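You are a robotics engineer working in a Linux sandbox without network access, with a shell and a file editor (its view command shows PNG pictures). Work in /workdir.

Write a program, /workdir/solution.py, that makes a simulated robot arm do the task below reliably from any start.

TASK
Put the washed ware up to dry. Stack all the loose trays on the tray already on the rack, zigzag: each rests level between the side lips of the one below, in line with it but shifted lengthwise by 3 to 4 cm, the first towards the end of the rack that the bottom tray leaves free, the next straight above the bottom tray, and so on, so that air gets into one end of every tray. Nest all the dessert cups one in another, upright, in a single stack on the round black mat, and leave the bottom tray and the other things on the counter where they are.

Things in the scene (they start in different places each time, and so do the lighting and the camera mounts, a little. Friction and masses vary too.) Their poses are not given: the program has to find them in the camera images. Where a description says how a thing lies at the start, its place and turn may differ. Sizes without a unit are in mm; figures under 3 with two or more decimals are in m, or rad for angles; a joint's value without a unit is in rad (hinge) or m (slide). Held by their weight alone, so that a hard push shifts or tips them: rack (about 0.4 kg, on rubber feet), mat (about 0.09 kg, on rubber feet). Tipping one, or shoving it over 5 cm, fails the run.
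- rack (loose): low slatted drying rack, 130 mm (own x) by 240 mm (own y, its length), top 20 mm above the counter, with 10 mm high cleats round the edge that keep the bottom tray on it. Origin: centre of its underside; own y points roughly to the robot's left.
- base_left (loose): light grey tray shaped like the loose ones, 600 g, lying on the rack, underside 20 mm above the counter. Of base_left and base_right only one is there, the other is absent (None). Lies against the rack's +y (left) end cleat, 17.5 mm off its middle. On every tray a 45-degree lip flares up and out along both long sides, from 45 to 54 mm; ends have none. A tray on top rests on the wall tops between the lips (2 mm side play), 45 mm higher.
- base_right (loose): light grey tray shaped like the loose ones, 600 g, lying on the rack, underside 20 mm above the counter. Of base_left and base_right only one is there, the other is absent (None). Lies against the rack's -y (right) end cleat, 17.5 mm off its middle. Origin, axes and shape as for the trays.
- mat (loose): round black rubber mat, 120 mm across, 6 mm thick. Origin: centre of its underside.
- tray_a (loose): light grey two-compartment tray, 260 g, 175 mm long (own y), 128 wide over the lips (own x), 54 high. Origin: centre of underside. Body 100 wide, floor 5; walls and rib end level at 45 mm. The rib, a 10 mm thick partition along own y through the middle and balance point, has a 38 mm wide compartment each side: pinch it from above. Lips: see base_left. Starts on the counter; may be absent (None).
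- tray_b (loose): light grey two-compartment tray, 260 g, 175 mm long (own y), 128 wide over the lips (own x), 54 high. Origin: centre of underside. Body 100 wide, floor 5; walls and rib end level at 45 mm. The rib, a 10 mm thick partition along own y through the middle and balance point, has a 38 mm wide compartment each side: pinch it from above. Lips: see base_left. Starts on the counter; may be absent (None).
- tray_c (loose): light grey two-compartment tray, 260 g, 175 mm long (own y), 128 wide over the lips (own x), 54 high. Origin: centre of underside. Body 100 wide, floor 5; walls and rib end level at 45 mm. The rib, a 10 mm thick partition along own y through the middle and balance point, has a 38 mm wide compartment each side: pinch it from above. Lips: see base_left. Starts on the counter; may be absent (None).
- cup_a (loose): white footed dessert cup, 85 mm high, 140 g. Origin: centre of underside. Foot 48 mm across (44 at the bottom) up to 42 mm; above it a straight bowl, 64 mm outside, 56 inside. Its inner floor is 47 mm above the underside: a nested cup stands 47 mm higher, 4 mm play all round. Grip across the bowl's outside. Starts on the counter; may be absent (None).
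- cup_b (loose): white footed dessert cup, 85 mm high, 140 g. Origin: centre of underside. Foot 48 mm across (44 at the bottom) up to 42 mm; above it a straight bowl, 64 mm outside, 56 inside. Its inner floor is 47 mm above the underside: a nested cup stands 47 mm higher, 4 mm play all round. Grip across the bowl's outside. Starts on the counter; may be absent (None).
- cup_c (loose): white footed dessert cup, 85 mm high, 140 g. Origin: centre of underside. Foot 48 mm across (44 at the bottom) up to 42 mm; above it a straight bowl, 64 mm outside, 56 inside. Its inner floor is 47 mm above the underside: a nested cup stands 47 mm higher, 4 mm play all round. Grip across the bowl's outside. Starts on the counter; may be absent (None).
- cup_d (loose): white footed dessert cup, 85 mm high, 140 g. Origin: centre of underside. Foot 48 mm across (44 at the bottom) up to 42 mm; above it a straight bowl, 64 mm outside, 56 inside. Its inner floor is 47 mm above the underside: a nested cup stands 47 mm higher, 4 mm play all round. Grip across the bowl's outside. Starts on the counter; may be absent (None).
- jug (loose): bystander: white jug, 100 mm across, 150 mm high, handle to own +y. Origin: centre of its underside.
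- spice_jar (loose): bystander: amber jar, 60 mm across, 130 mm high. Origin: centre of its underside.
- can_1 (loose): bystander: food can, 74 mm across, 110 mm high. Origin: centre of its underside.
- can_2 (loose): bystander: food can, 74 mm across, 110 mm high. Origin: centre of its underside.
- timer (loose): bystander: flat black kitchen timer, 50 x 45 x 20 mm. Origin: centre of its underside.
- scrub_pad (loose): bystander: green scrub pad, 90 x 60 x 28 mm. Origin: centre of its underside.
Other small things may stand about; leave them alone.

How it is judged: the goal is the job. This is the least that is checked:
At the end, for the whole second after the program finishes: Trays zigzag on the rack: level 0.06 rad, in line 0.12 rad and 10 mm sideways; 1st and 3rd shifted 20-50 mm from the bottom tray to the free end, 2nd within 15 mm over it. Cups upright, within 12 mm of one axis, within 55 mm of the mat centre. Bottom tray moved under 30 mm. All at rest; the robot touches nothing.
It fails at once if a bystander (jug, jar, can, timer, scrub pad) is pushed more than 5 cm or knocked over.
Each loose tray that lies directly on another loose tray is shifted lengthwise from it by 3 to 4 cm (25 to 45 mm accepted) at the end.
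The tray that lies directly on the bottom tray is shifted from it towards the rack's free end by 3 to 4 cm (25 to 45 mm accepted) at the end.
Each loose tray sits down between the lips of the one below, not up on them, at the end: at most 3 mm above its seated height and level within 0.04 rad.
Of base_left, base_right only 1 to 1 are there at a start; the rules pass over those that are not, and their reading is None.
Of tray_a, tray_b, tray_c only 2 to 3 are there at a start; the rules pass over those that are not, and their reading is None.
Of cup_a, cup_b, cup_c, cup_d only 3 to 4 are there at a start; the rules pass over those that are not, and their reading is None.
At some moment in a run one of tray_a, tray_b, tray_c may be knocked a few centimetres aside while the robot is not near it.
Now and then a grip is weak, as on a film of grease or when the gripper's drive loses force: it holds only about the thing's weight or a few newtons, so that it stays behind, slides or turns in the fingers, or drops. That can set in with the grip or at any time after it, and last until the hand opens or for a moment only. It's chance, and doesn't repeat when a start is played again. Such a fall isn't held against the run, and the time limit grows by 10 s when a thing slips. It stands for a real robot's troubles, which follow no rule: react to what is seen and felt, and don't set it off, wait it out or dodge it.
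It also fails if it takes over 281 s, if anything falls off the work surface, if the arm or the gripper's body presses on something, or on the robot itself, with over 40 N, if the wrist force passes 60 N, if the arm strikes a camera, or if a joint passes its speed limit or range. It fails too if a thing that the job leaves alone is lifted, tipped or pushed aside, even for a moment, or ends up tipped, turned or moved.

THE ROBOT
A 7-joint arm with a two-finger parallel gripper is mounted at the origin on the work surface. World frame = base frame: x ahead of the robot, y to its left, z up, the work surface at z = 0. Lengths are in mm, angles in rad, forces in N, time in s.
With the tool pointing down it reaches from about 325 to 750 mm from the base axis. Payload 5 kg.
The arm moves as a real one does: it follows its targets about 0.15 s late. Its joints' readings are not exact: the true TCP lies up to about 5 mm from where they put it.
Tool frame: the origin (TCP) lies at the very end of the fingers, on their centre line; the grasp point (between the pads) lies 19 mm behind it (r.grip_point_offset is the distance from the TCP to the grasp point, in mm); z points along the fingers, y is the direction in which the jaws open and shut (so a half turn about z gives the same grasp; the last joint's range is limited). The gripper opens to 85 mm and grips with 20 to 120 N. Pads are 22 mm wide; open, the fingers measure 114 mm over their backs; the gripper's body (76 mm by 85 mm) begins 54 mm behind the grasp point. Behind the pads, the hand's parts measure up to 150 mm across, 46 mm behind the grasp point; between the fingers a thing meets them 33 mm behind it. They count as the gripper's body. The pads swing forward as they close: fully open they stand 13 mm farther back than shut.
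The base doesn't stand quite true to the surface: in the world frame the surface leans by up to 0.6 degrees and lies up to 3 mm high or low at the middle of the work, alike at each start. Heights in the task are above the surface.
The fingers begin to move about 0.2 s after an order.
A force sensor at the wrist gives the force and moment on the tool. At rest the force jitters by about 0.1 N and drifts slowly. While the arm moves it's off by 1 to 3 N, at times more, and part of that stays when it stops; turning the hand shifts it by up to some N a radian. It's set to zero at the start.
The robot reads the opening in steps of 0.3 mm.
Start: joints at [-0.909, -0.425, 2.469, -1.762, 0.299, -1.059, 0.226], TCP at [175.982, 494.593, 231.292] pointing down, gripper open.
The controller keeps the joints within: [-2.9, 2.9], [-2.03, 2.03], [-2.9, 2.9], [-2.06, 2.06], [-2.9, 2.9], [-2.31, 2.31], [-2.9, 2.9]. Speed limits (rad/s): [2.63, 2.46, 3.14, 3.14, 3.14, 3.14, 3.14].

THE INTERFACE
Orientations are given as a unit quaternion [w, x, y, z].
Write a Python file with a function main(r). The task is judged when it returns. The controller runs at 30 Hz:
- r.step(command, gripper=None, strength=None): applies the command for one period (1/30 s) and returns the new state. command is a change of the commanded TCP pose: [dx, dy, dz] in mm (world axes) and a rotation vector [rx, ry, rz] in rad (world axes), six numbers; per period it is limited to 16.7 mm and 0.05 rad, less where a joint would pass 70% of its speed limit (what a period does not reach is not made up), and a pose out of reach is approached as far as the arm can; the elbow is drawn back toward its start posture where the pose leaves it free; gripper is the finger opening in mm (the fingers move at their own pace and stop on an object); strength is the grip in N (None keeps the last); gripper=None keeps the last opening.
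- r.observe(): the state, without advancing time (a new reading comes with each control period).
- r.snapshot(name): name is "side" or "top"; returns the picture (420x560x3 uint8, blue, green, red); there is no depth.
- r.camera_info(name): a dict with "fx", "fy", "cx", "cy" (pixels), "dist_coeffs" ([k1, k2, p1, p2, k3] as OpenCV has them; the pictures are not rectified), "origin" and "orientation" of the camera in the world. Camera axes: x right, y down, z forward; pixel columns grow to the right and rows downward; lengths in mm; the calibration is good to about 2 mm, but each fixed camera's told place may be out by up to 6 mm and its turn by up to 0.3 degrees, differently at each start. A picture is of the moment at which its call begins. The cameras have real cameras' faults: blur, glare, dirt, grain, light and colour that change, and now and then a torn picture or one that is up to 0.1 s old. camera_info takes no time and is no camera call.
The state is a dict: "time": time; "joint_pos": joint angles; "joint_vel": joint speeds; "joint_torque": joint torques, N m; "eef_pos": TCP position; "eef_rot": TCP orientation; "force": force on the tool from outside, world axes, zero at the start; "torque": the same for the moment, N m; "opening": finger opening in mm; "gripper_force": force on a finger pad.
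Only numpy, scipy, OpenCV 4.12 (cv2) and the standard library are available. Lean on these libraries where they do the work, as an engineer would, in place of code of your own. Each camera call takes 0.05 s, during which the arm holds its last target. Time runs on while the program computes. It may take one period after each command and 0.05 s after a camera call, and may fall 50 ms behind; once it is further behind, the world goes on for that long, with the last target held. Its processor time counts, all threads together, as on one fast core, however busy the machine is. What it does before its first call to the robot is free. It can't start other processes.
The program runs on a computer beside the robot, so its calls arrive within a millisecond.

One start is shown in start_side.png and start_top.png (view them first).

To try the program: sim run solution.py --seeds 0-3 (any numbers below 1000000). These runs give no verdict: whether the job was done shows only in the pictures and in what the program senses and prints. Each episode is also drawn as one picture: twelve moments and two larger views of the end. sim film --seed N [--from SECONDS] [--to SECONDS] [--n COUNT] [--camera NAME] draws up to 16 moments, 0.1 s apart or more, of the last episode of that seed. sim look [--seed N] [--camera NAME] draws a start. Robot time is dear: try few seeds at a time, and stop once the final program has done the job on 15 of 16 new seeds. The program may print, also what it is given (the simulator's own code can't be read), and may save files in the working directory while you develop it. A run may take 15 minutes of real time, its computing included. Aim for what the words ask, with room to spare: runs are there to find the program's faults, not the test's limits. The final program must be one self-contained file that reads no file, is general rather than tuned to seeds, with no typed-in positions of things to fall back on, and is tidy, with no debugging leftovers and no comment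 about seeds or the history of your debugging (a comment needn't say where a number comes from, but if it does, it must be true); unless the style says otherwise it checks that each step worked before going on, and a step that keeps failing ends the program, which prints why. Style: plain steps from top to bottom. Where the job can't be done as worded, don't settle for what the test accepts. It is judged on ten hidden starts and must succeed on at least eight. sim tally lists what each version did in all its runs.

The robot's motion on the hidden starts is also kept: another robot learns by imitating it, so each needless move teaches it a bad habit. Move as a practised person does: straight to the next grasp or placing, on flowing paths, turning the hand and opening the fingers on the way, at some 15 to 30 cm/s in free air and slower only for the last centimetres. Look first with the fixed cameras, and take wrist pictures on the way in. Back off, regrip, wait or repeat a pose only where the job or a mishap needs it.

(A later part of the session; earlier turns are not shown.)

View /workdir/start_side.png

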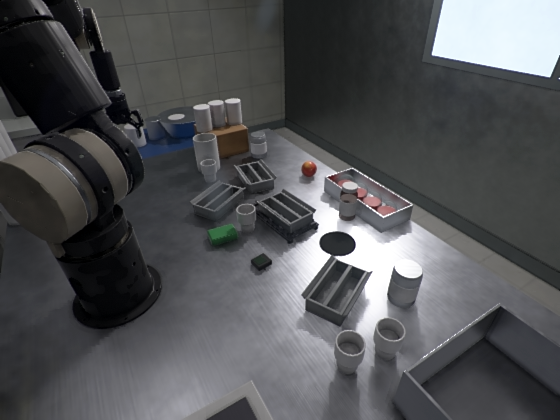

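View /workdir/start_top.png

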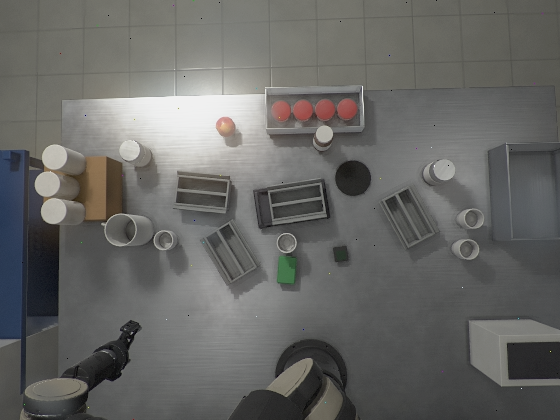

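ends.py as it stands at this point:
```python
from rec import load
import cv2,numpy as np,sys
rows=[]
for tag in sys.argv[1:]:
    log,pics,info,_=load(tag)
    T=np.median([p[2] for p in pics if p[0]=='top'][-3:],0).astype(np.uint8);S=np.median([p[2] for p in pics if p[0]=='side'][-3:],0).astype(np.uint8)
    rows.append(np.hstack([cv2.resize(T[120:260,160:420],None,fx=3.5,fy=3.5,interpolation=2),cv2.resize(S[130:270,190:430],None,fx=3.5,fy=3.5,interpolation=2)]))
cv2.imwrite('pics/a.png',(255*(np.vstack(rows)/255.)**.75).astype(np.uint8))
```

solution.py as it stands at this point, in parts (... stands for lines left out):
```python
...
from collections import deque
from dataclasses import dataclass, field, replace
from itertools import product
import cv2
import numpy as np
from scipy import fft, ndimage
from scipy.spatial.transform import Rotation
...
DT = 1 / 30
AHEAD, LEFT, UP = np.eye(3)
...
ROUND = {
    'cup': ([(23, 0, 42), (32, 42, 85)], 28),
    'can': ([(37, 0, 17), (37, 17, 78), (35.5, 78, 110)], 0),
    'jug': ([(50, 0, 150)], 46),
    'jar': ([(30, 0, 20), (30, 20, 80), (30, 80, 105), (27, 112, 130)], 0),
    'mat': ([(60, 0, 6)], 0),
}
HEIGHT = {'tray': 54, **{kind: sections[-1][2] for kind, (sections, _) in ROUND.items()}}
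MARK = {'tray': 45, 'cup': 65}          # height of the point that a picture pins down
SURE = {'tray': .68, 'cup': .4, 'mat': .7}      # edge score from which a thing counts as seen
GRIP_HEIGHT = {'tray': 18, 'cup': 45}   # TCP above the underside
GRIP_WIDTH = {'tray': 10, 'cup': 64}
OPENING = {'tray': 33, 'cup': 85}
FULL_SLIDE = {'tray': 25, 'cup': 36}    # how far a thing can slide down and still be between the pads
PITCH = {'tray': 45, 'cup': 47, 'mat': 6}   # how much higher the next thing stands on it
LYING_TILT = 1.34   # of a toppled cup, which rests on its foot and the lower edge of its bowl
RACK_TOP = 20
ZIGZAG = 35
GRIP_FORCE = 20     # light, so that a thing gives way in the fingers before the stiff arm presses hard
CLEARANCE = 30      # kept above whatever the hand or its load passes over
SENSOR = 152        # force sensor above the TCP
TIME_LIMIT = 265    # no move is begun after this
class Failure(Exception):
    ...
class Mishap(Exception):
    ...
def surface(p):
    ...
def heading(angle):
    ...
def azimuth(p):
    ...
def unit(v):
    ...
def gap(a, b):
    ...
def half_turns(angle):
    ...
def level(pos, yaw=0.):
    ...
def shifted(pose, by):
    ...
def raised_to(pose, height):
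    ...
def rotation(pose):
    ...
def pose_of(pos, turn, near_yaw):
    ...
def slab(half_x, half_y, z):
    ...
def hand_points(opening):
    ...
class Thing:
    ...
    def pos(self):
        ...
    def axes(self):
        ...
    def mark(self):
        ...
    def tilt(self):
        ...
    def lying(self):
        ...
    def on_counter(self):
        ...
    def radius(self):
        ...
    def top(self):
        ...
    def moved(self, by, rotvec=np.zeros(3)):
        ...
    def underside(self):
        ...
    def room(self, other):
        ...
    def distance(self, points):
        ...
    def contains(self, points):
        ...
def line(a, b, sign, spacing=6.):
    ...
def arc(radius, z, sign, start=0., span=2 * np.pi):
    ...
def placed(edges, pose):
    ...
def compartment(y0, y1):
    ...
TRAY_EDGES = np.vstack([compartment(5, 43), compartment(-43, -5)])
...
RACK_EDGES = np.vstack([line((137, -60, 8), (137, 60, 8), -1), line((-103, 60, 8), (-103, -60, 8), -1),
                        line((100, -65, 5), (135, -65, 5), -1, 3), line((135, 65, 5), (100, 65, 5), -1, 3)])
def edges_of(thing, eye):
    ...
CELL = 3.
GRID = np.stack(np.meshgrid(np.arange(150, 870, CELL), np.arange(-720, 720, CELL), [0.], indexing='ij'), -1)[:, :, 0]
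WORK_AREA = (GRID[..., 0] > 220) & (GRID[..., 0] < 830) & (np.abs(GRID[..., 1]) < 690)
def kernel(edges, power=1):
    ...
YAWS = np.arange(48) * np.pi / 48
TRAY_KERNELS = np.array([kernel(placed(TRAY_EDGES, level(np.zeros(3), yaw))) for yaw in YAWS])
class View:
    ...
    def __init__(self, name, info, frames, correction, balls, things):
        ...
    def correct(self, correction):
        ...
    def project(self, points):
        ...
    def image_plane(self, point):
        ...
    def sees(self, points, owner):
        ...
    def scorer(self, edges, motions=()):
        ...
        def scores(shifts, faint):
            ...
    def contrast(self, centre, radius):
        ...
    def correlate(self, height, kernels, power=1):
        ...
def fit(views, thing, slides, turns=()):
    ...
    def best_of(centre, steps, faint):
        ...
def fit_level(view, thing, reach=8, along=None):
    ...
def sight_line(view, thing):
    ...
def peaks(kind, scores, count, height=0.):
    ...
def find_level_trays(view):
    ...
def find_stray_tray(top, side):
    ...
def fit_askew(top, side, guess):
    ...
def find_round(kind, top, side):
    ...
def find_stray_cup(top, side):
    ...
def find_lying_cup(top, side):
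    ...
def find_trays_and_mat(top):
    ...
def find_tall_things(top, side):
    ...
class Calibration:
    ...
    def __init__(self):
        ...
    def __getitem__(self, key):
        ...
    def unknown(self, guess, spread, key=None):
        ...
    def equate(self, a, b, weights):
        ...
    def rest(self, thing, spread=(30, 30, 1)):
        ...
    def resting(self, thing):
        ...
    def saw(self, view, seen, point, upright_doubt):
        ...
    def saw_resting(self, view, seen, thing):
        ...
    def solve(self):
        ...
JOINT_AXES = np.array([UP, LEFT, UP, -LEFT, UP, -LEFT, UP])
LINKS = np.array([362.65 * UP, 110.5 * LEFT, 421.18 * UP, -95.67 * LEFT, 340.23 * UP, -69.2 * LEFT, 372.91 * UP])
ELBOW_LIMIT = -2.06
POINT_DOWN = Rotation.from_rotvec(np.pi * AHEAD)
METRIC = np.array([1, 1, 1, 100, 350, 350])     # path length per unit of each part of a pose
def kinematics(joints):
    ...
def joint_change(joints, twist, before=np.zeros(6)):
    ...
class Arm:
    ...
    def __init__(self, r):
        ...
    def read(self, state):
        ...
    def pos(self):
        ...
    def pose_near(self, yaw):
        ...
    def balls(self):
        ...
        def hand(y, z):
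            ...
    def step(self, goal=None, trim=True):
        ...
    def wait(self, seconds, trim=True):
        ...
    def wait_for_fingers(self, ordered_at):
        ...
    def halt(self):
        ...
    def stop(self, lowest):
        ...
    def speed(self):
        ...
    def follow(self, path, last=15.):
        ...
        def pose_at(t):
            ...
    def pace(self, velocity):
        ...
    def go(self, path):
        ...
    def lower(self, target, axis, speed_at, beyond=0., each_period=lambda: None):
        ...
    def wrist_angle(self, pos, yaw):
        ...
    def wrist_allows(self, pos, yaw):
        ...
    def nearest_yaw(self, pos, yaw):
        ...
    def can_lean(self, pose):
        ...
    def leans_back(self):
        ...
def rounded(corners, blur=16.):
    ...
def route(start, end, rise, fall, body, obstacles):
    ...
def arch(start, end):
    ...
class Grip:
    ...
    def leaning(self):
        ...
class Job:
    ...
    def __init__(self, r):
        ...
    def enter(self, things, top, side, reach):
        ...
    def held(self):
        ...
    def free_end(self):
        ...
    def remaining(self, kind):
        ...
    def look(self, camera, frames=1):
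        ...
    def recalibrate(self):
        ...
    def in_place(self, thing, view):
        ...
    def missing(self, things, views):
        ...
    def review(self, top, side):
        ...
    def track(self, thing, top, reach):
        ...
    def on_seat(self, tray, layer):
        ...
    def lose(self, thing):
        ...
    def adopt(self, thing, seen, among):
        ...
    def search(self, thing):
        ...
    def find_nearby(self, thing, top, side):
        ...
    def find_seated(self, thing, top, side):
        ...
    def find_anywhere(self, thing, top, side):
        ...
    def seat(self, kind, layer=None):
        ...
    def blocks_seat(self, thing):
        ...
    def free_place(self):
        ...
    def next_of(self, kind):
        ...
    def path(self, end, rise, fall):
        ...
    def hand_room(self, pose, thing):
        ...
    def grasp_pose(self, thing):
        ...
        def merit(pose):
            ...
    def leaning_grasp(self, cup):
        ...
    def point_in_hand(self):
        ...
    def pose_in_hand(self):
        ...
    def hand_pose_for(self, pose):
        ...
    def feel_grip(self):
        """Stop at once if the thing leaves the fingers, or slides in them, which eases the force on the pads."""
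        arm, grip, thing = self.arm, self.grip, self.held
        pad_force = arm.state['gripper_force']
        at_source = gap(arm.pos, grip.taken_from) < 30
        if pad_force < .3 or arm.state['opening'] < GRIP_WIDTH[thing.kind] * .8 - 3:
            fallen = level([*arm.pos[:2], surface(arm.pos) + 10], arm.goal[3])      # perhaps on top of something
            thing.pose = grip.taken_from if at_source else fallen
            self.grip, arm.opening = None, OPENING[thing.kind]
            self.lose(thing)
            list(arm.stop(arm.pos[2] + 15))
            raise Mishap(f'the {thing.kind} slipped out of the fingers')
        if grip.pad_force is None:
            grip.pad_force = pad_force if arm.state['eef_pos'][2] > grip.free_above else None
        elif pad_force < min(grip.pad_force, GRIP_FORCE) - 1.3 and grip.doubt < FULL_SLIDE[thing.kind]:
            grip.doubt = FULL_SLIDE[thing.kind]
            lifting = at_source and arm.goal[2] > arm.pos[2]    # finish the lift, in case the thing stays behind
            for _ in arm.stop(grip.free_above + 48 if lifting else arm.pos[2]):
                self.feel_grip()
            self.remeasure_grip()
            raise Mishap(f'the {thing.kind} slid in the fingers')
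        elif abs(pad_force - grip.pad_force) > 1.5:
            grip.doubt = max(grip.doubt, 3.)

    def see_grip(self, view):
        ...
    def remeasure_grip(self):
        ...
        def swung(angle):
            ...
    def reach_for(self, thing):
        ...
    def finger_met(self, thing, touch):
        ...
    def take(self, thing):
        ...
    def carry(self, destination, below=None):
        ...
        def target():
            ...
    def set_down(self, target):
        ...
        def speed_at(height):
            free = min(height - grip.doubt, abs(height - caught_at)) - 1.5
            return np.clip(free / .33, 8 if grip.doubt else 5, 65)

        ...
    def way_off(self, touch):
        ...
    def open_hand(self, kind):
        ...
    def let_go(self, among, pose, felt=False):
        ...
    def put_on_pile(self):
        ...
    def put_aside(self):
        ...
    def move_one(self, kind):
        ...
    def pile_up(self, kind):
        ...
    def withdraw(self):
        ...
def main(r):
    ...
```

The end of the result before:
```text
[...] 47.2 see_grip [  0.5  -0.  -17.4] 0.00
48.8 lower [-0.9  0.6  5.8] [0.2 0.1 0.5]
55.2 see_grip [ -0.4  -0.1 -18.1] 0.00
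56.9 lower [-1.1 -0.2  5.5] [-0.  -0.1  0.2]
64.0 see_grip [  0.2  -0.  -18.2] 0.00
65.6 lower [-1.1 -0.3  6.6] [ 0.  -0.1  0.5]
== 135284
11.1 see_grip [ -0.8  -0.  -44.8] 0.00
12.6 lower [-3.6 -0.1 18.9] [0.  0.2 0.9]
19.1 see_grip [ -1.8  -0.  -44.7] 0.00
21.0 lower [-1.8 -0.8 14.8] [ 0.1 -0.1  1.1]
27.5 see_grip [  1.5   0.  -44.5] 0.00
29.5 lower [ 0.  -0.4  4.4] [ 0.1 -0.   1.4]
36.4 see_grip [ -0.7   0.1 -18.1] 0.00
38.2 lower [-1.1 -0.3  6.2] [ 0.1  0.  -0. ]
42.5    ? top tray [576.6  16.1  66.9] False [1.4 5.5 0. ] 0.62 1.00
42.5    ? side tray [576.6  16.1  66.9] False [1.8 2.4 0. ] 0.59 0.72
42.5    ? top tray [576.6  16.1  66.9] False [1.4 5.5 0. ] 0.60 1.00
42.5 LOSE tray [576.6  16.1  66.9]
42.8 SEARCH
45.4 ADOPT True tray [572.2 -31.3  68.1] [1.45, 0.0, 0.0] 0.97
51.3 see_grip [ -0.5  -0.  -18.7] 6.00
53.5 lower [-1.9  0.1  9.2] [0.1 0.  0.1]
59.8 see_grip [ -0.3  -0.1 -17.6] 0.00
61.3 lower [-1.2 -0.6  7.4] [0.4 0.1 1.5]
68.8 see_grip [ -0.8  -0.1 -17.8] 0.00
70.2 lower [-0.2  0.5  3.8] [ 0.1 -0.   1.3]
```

```bash
cd /workdir && python3 - <<'E'
s=open('solution.py').read()
def rep(a,b,n=1):
    global s
    assert s.count(a)==n,(a,s.count(a)); s=s.replace(a,b)
rep("min(grip.pad_force, GRIP_FORCE) - 1.3 and","min(grip.pad_force - 1.3, GRIP_FORCE) and")
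rep("grip.doubt = max(grip.doubt, 3.)","grip.doubt = max(grip.doubt, 5.)")
rep("8 if grip.doubt else 5, 65)","7 if grip.doubt else 4, 65)")
open('solution.py','w').write(s)
import pickle,numpy as np,cv2
log=pickle.load(open('data/r_136088.pk','rb'))[0];S=[l[2] for l in log]
t=np.array([s['time'] for s in S]);P=np.array([s['eef_pos'] for s in S]);v=np.linalg.norm(np.gradient(P,t,axis=0),axis=1);op=np.array([s['opening'] for s in S]);j7=np.array([s['joint_pos'][6] for s in S])
rows=[]
for a in(0,23,46):
    im=np.full((400,1800,3),255,np.uint8);X=(t-a)/23*1800
    for y in range(0,400,50):im[399-y]=215
    for k in range(24):im[:,min(int(k/23*1800),1799)]=235
    for val,c in((v,(0,0,255)),(P[:,2],(0,0,0)),(op,(255,0,0)),(j7*50+200,(0,160,0))):cv2.polylines(im,[np.c_[X,399-val].astype(np.int32)],False,c,1,cv2.LINE_AA)
    rows.append(im)
cv2.imwrite('pics/a.png',np.vstack(rows))
E
```

View /workdir/pics/a.png

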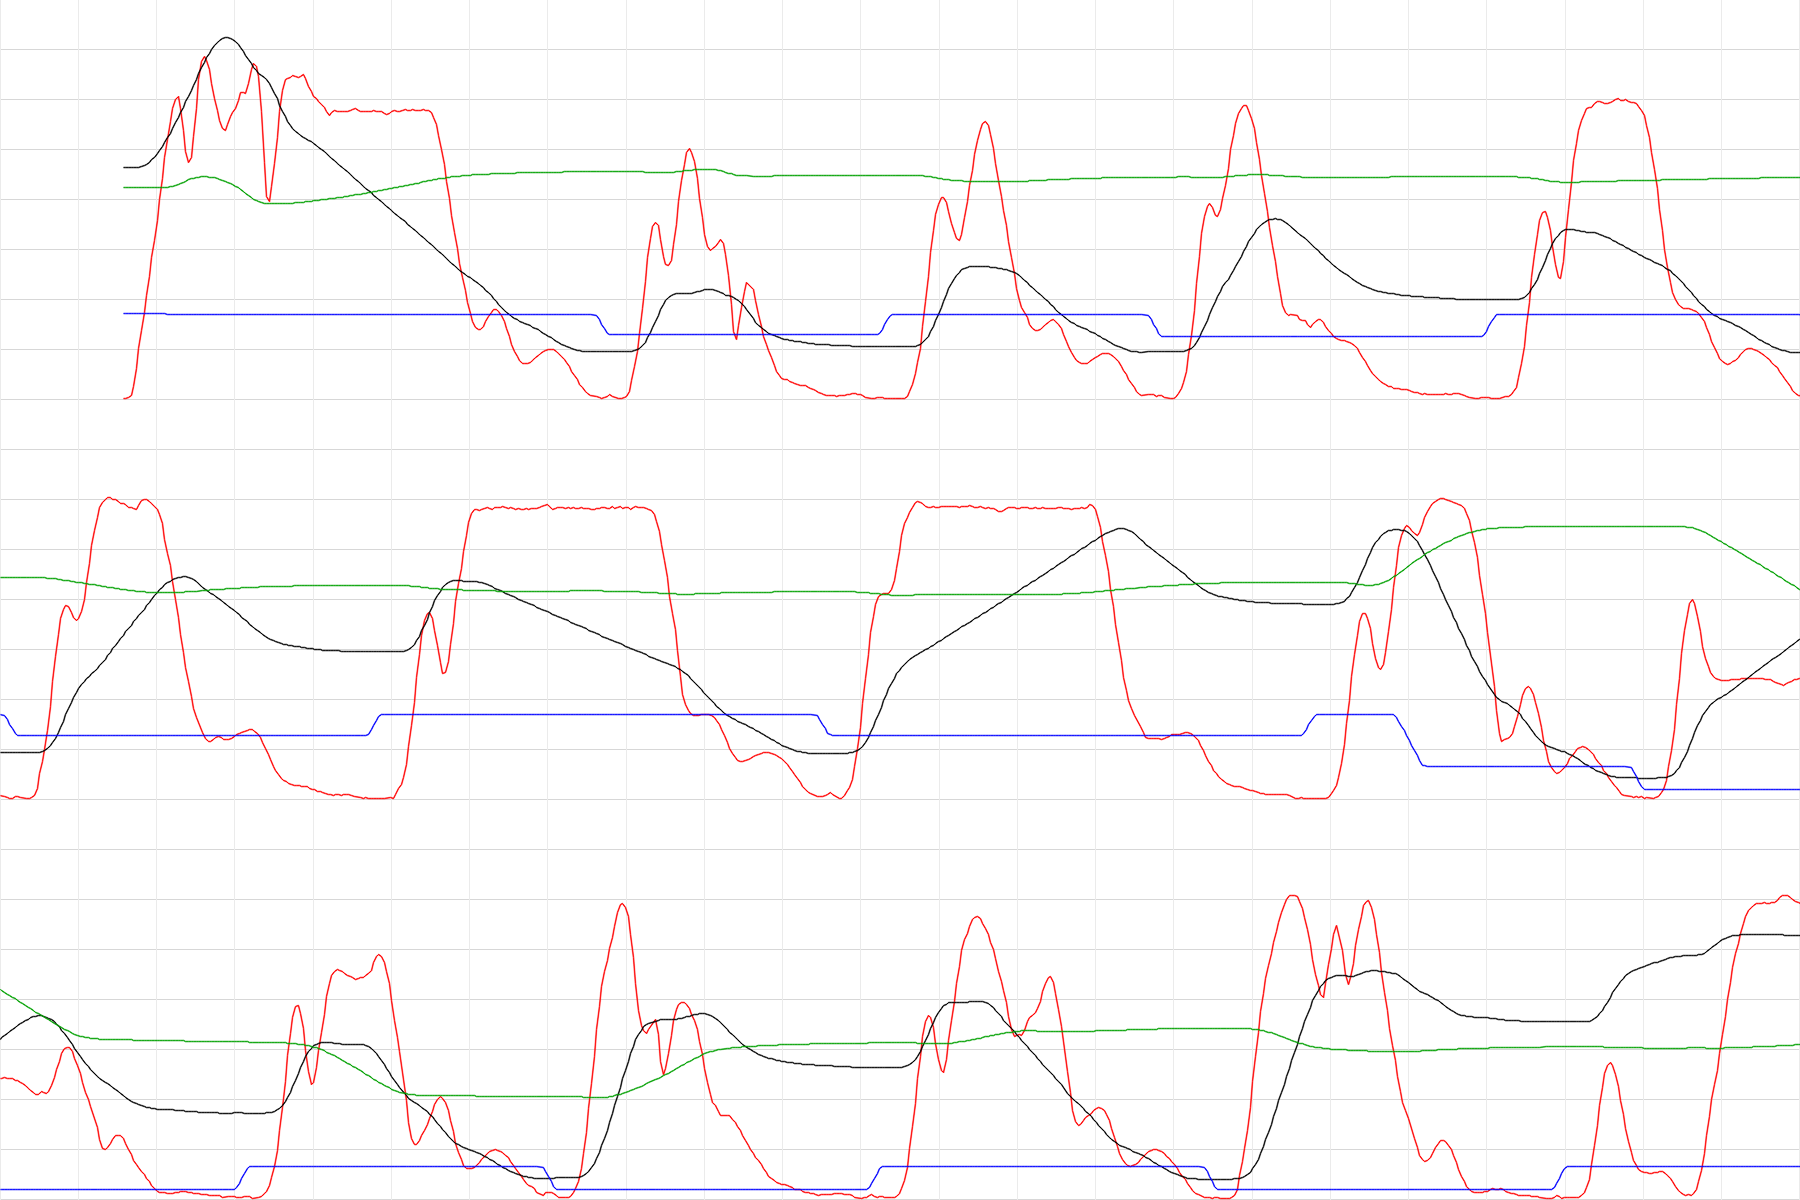

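```bash
cd /workdir && md5sum solution.py && cat > fin.sh <<'E'
sim run solution.py --seeds $1 > out.txt; sed 's/(forces smoothed.*limit)//' out.txt | grep -v "printed:\|drawn"
python3 - <<'P'
import re,cv2,numpy as np
fs=re.findall(r'/workdir/pics/film_\S+png',open('out.txt').read());rows=[]
for f in fs:
    im=cv2.imread(f)[675:];a=cv2.resize(im[90:330,60:560],None,fx=1.75,fy=1.75,interpolation=2);b=cv2.resize(im[120:320,600+170:600+490],None,fx=2.1,fy=2.1,interpolation=2)
    r=np.hstack([a,b]);r=(255*(r/255.)**.8).astype(np.uint8);cv2.putText(r,f.split('_')[-1],(5,20),0,.7,(0,255,255),2);rows.append(r)
cv2.imwrite('pics/a.png',np.vstack(rows))
P
E
bash fin.sh 100-103
```

View /workdir/pics/a.png

```text
b05c24e238e83a291749baa4534bed6c  solution.py
seed 100: ran (63.69 s, 1.16 s of it while the program computed)
  peaks : {'wrist_N': 26.33, 'joint_speed': 0.67}
    Done: 4 cups nested, 2 trays stacked.
seed 101: ran (75.19 s, 1.24 s of it while the program computed)
  peaks : {'wrist_N': 16.41, 'joint_speed': 0.67}
    18.0 s: the cup slipped out of the fingers
    Done: 4 cups nested, 3 trays stacked.
seed 102: ran (71.75 s, 1.27 s of it while the program computed)
  peaks : {'wrist_N': 24.89, 'joint_speed': 0.67}
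    16.4 s: the cup slipped out of the fingers
    Done: 4 cups nested, 3 trays stacked.
seed 103: ran (48.89 s, 1.07 s of it while the program computed)
  peaks : {'wrist_N': 49.02, 'joint_speed': 0.67}
    Done: 3 cups nested, 2 trays stacked.
4 run
```

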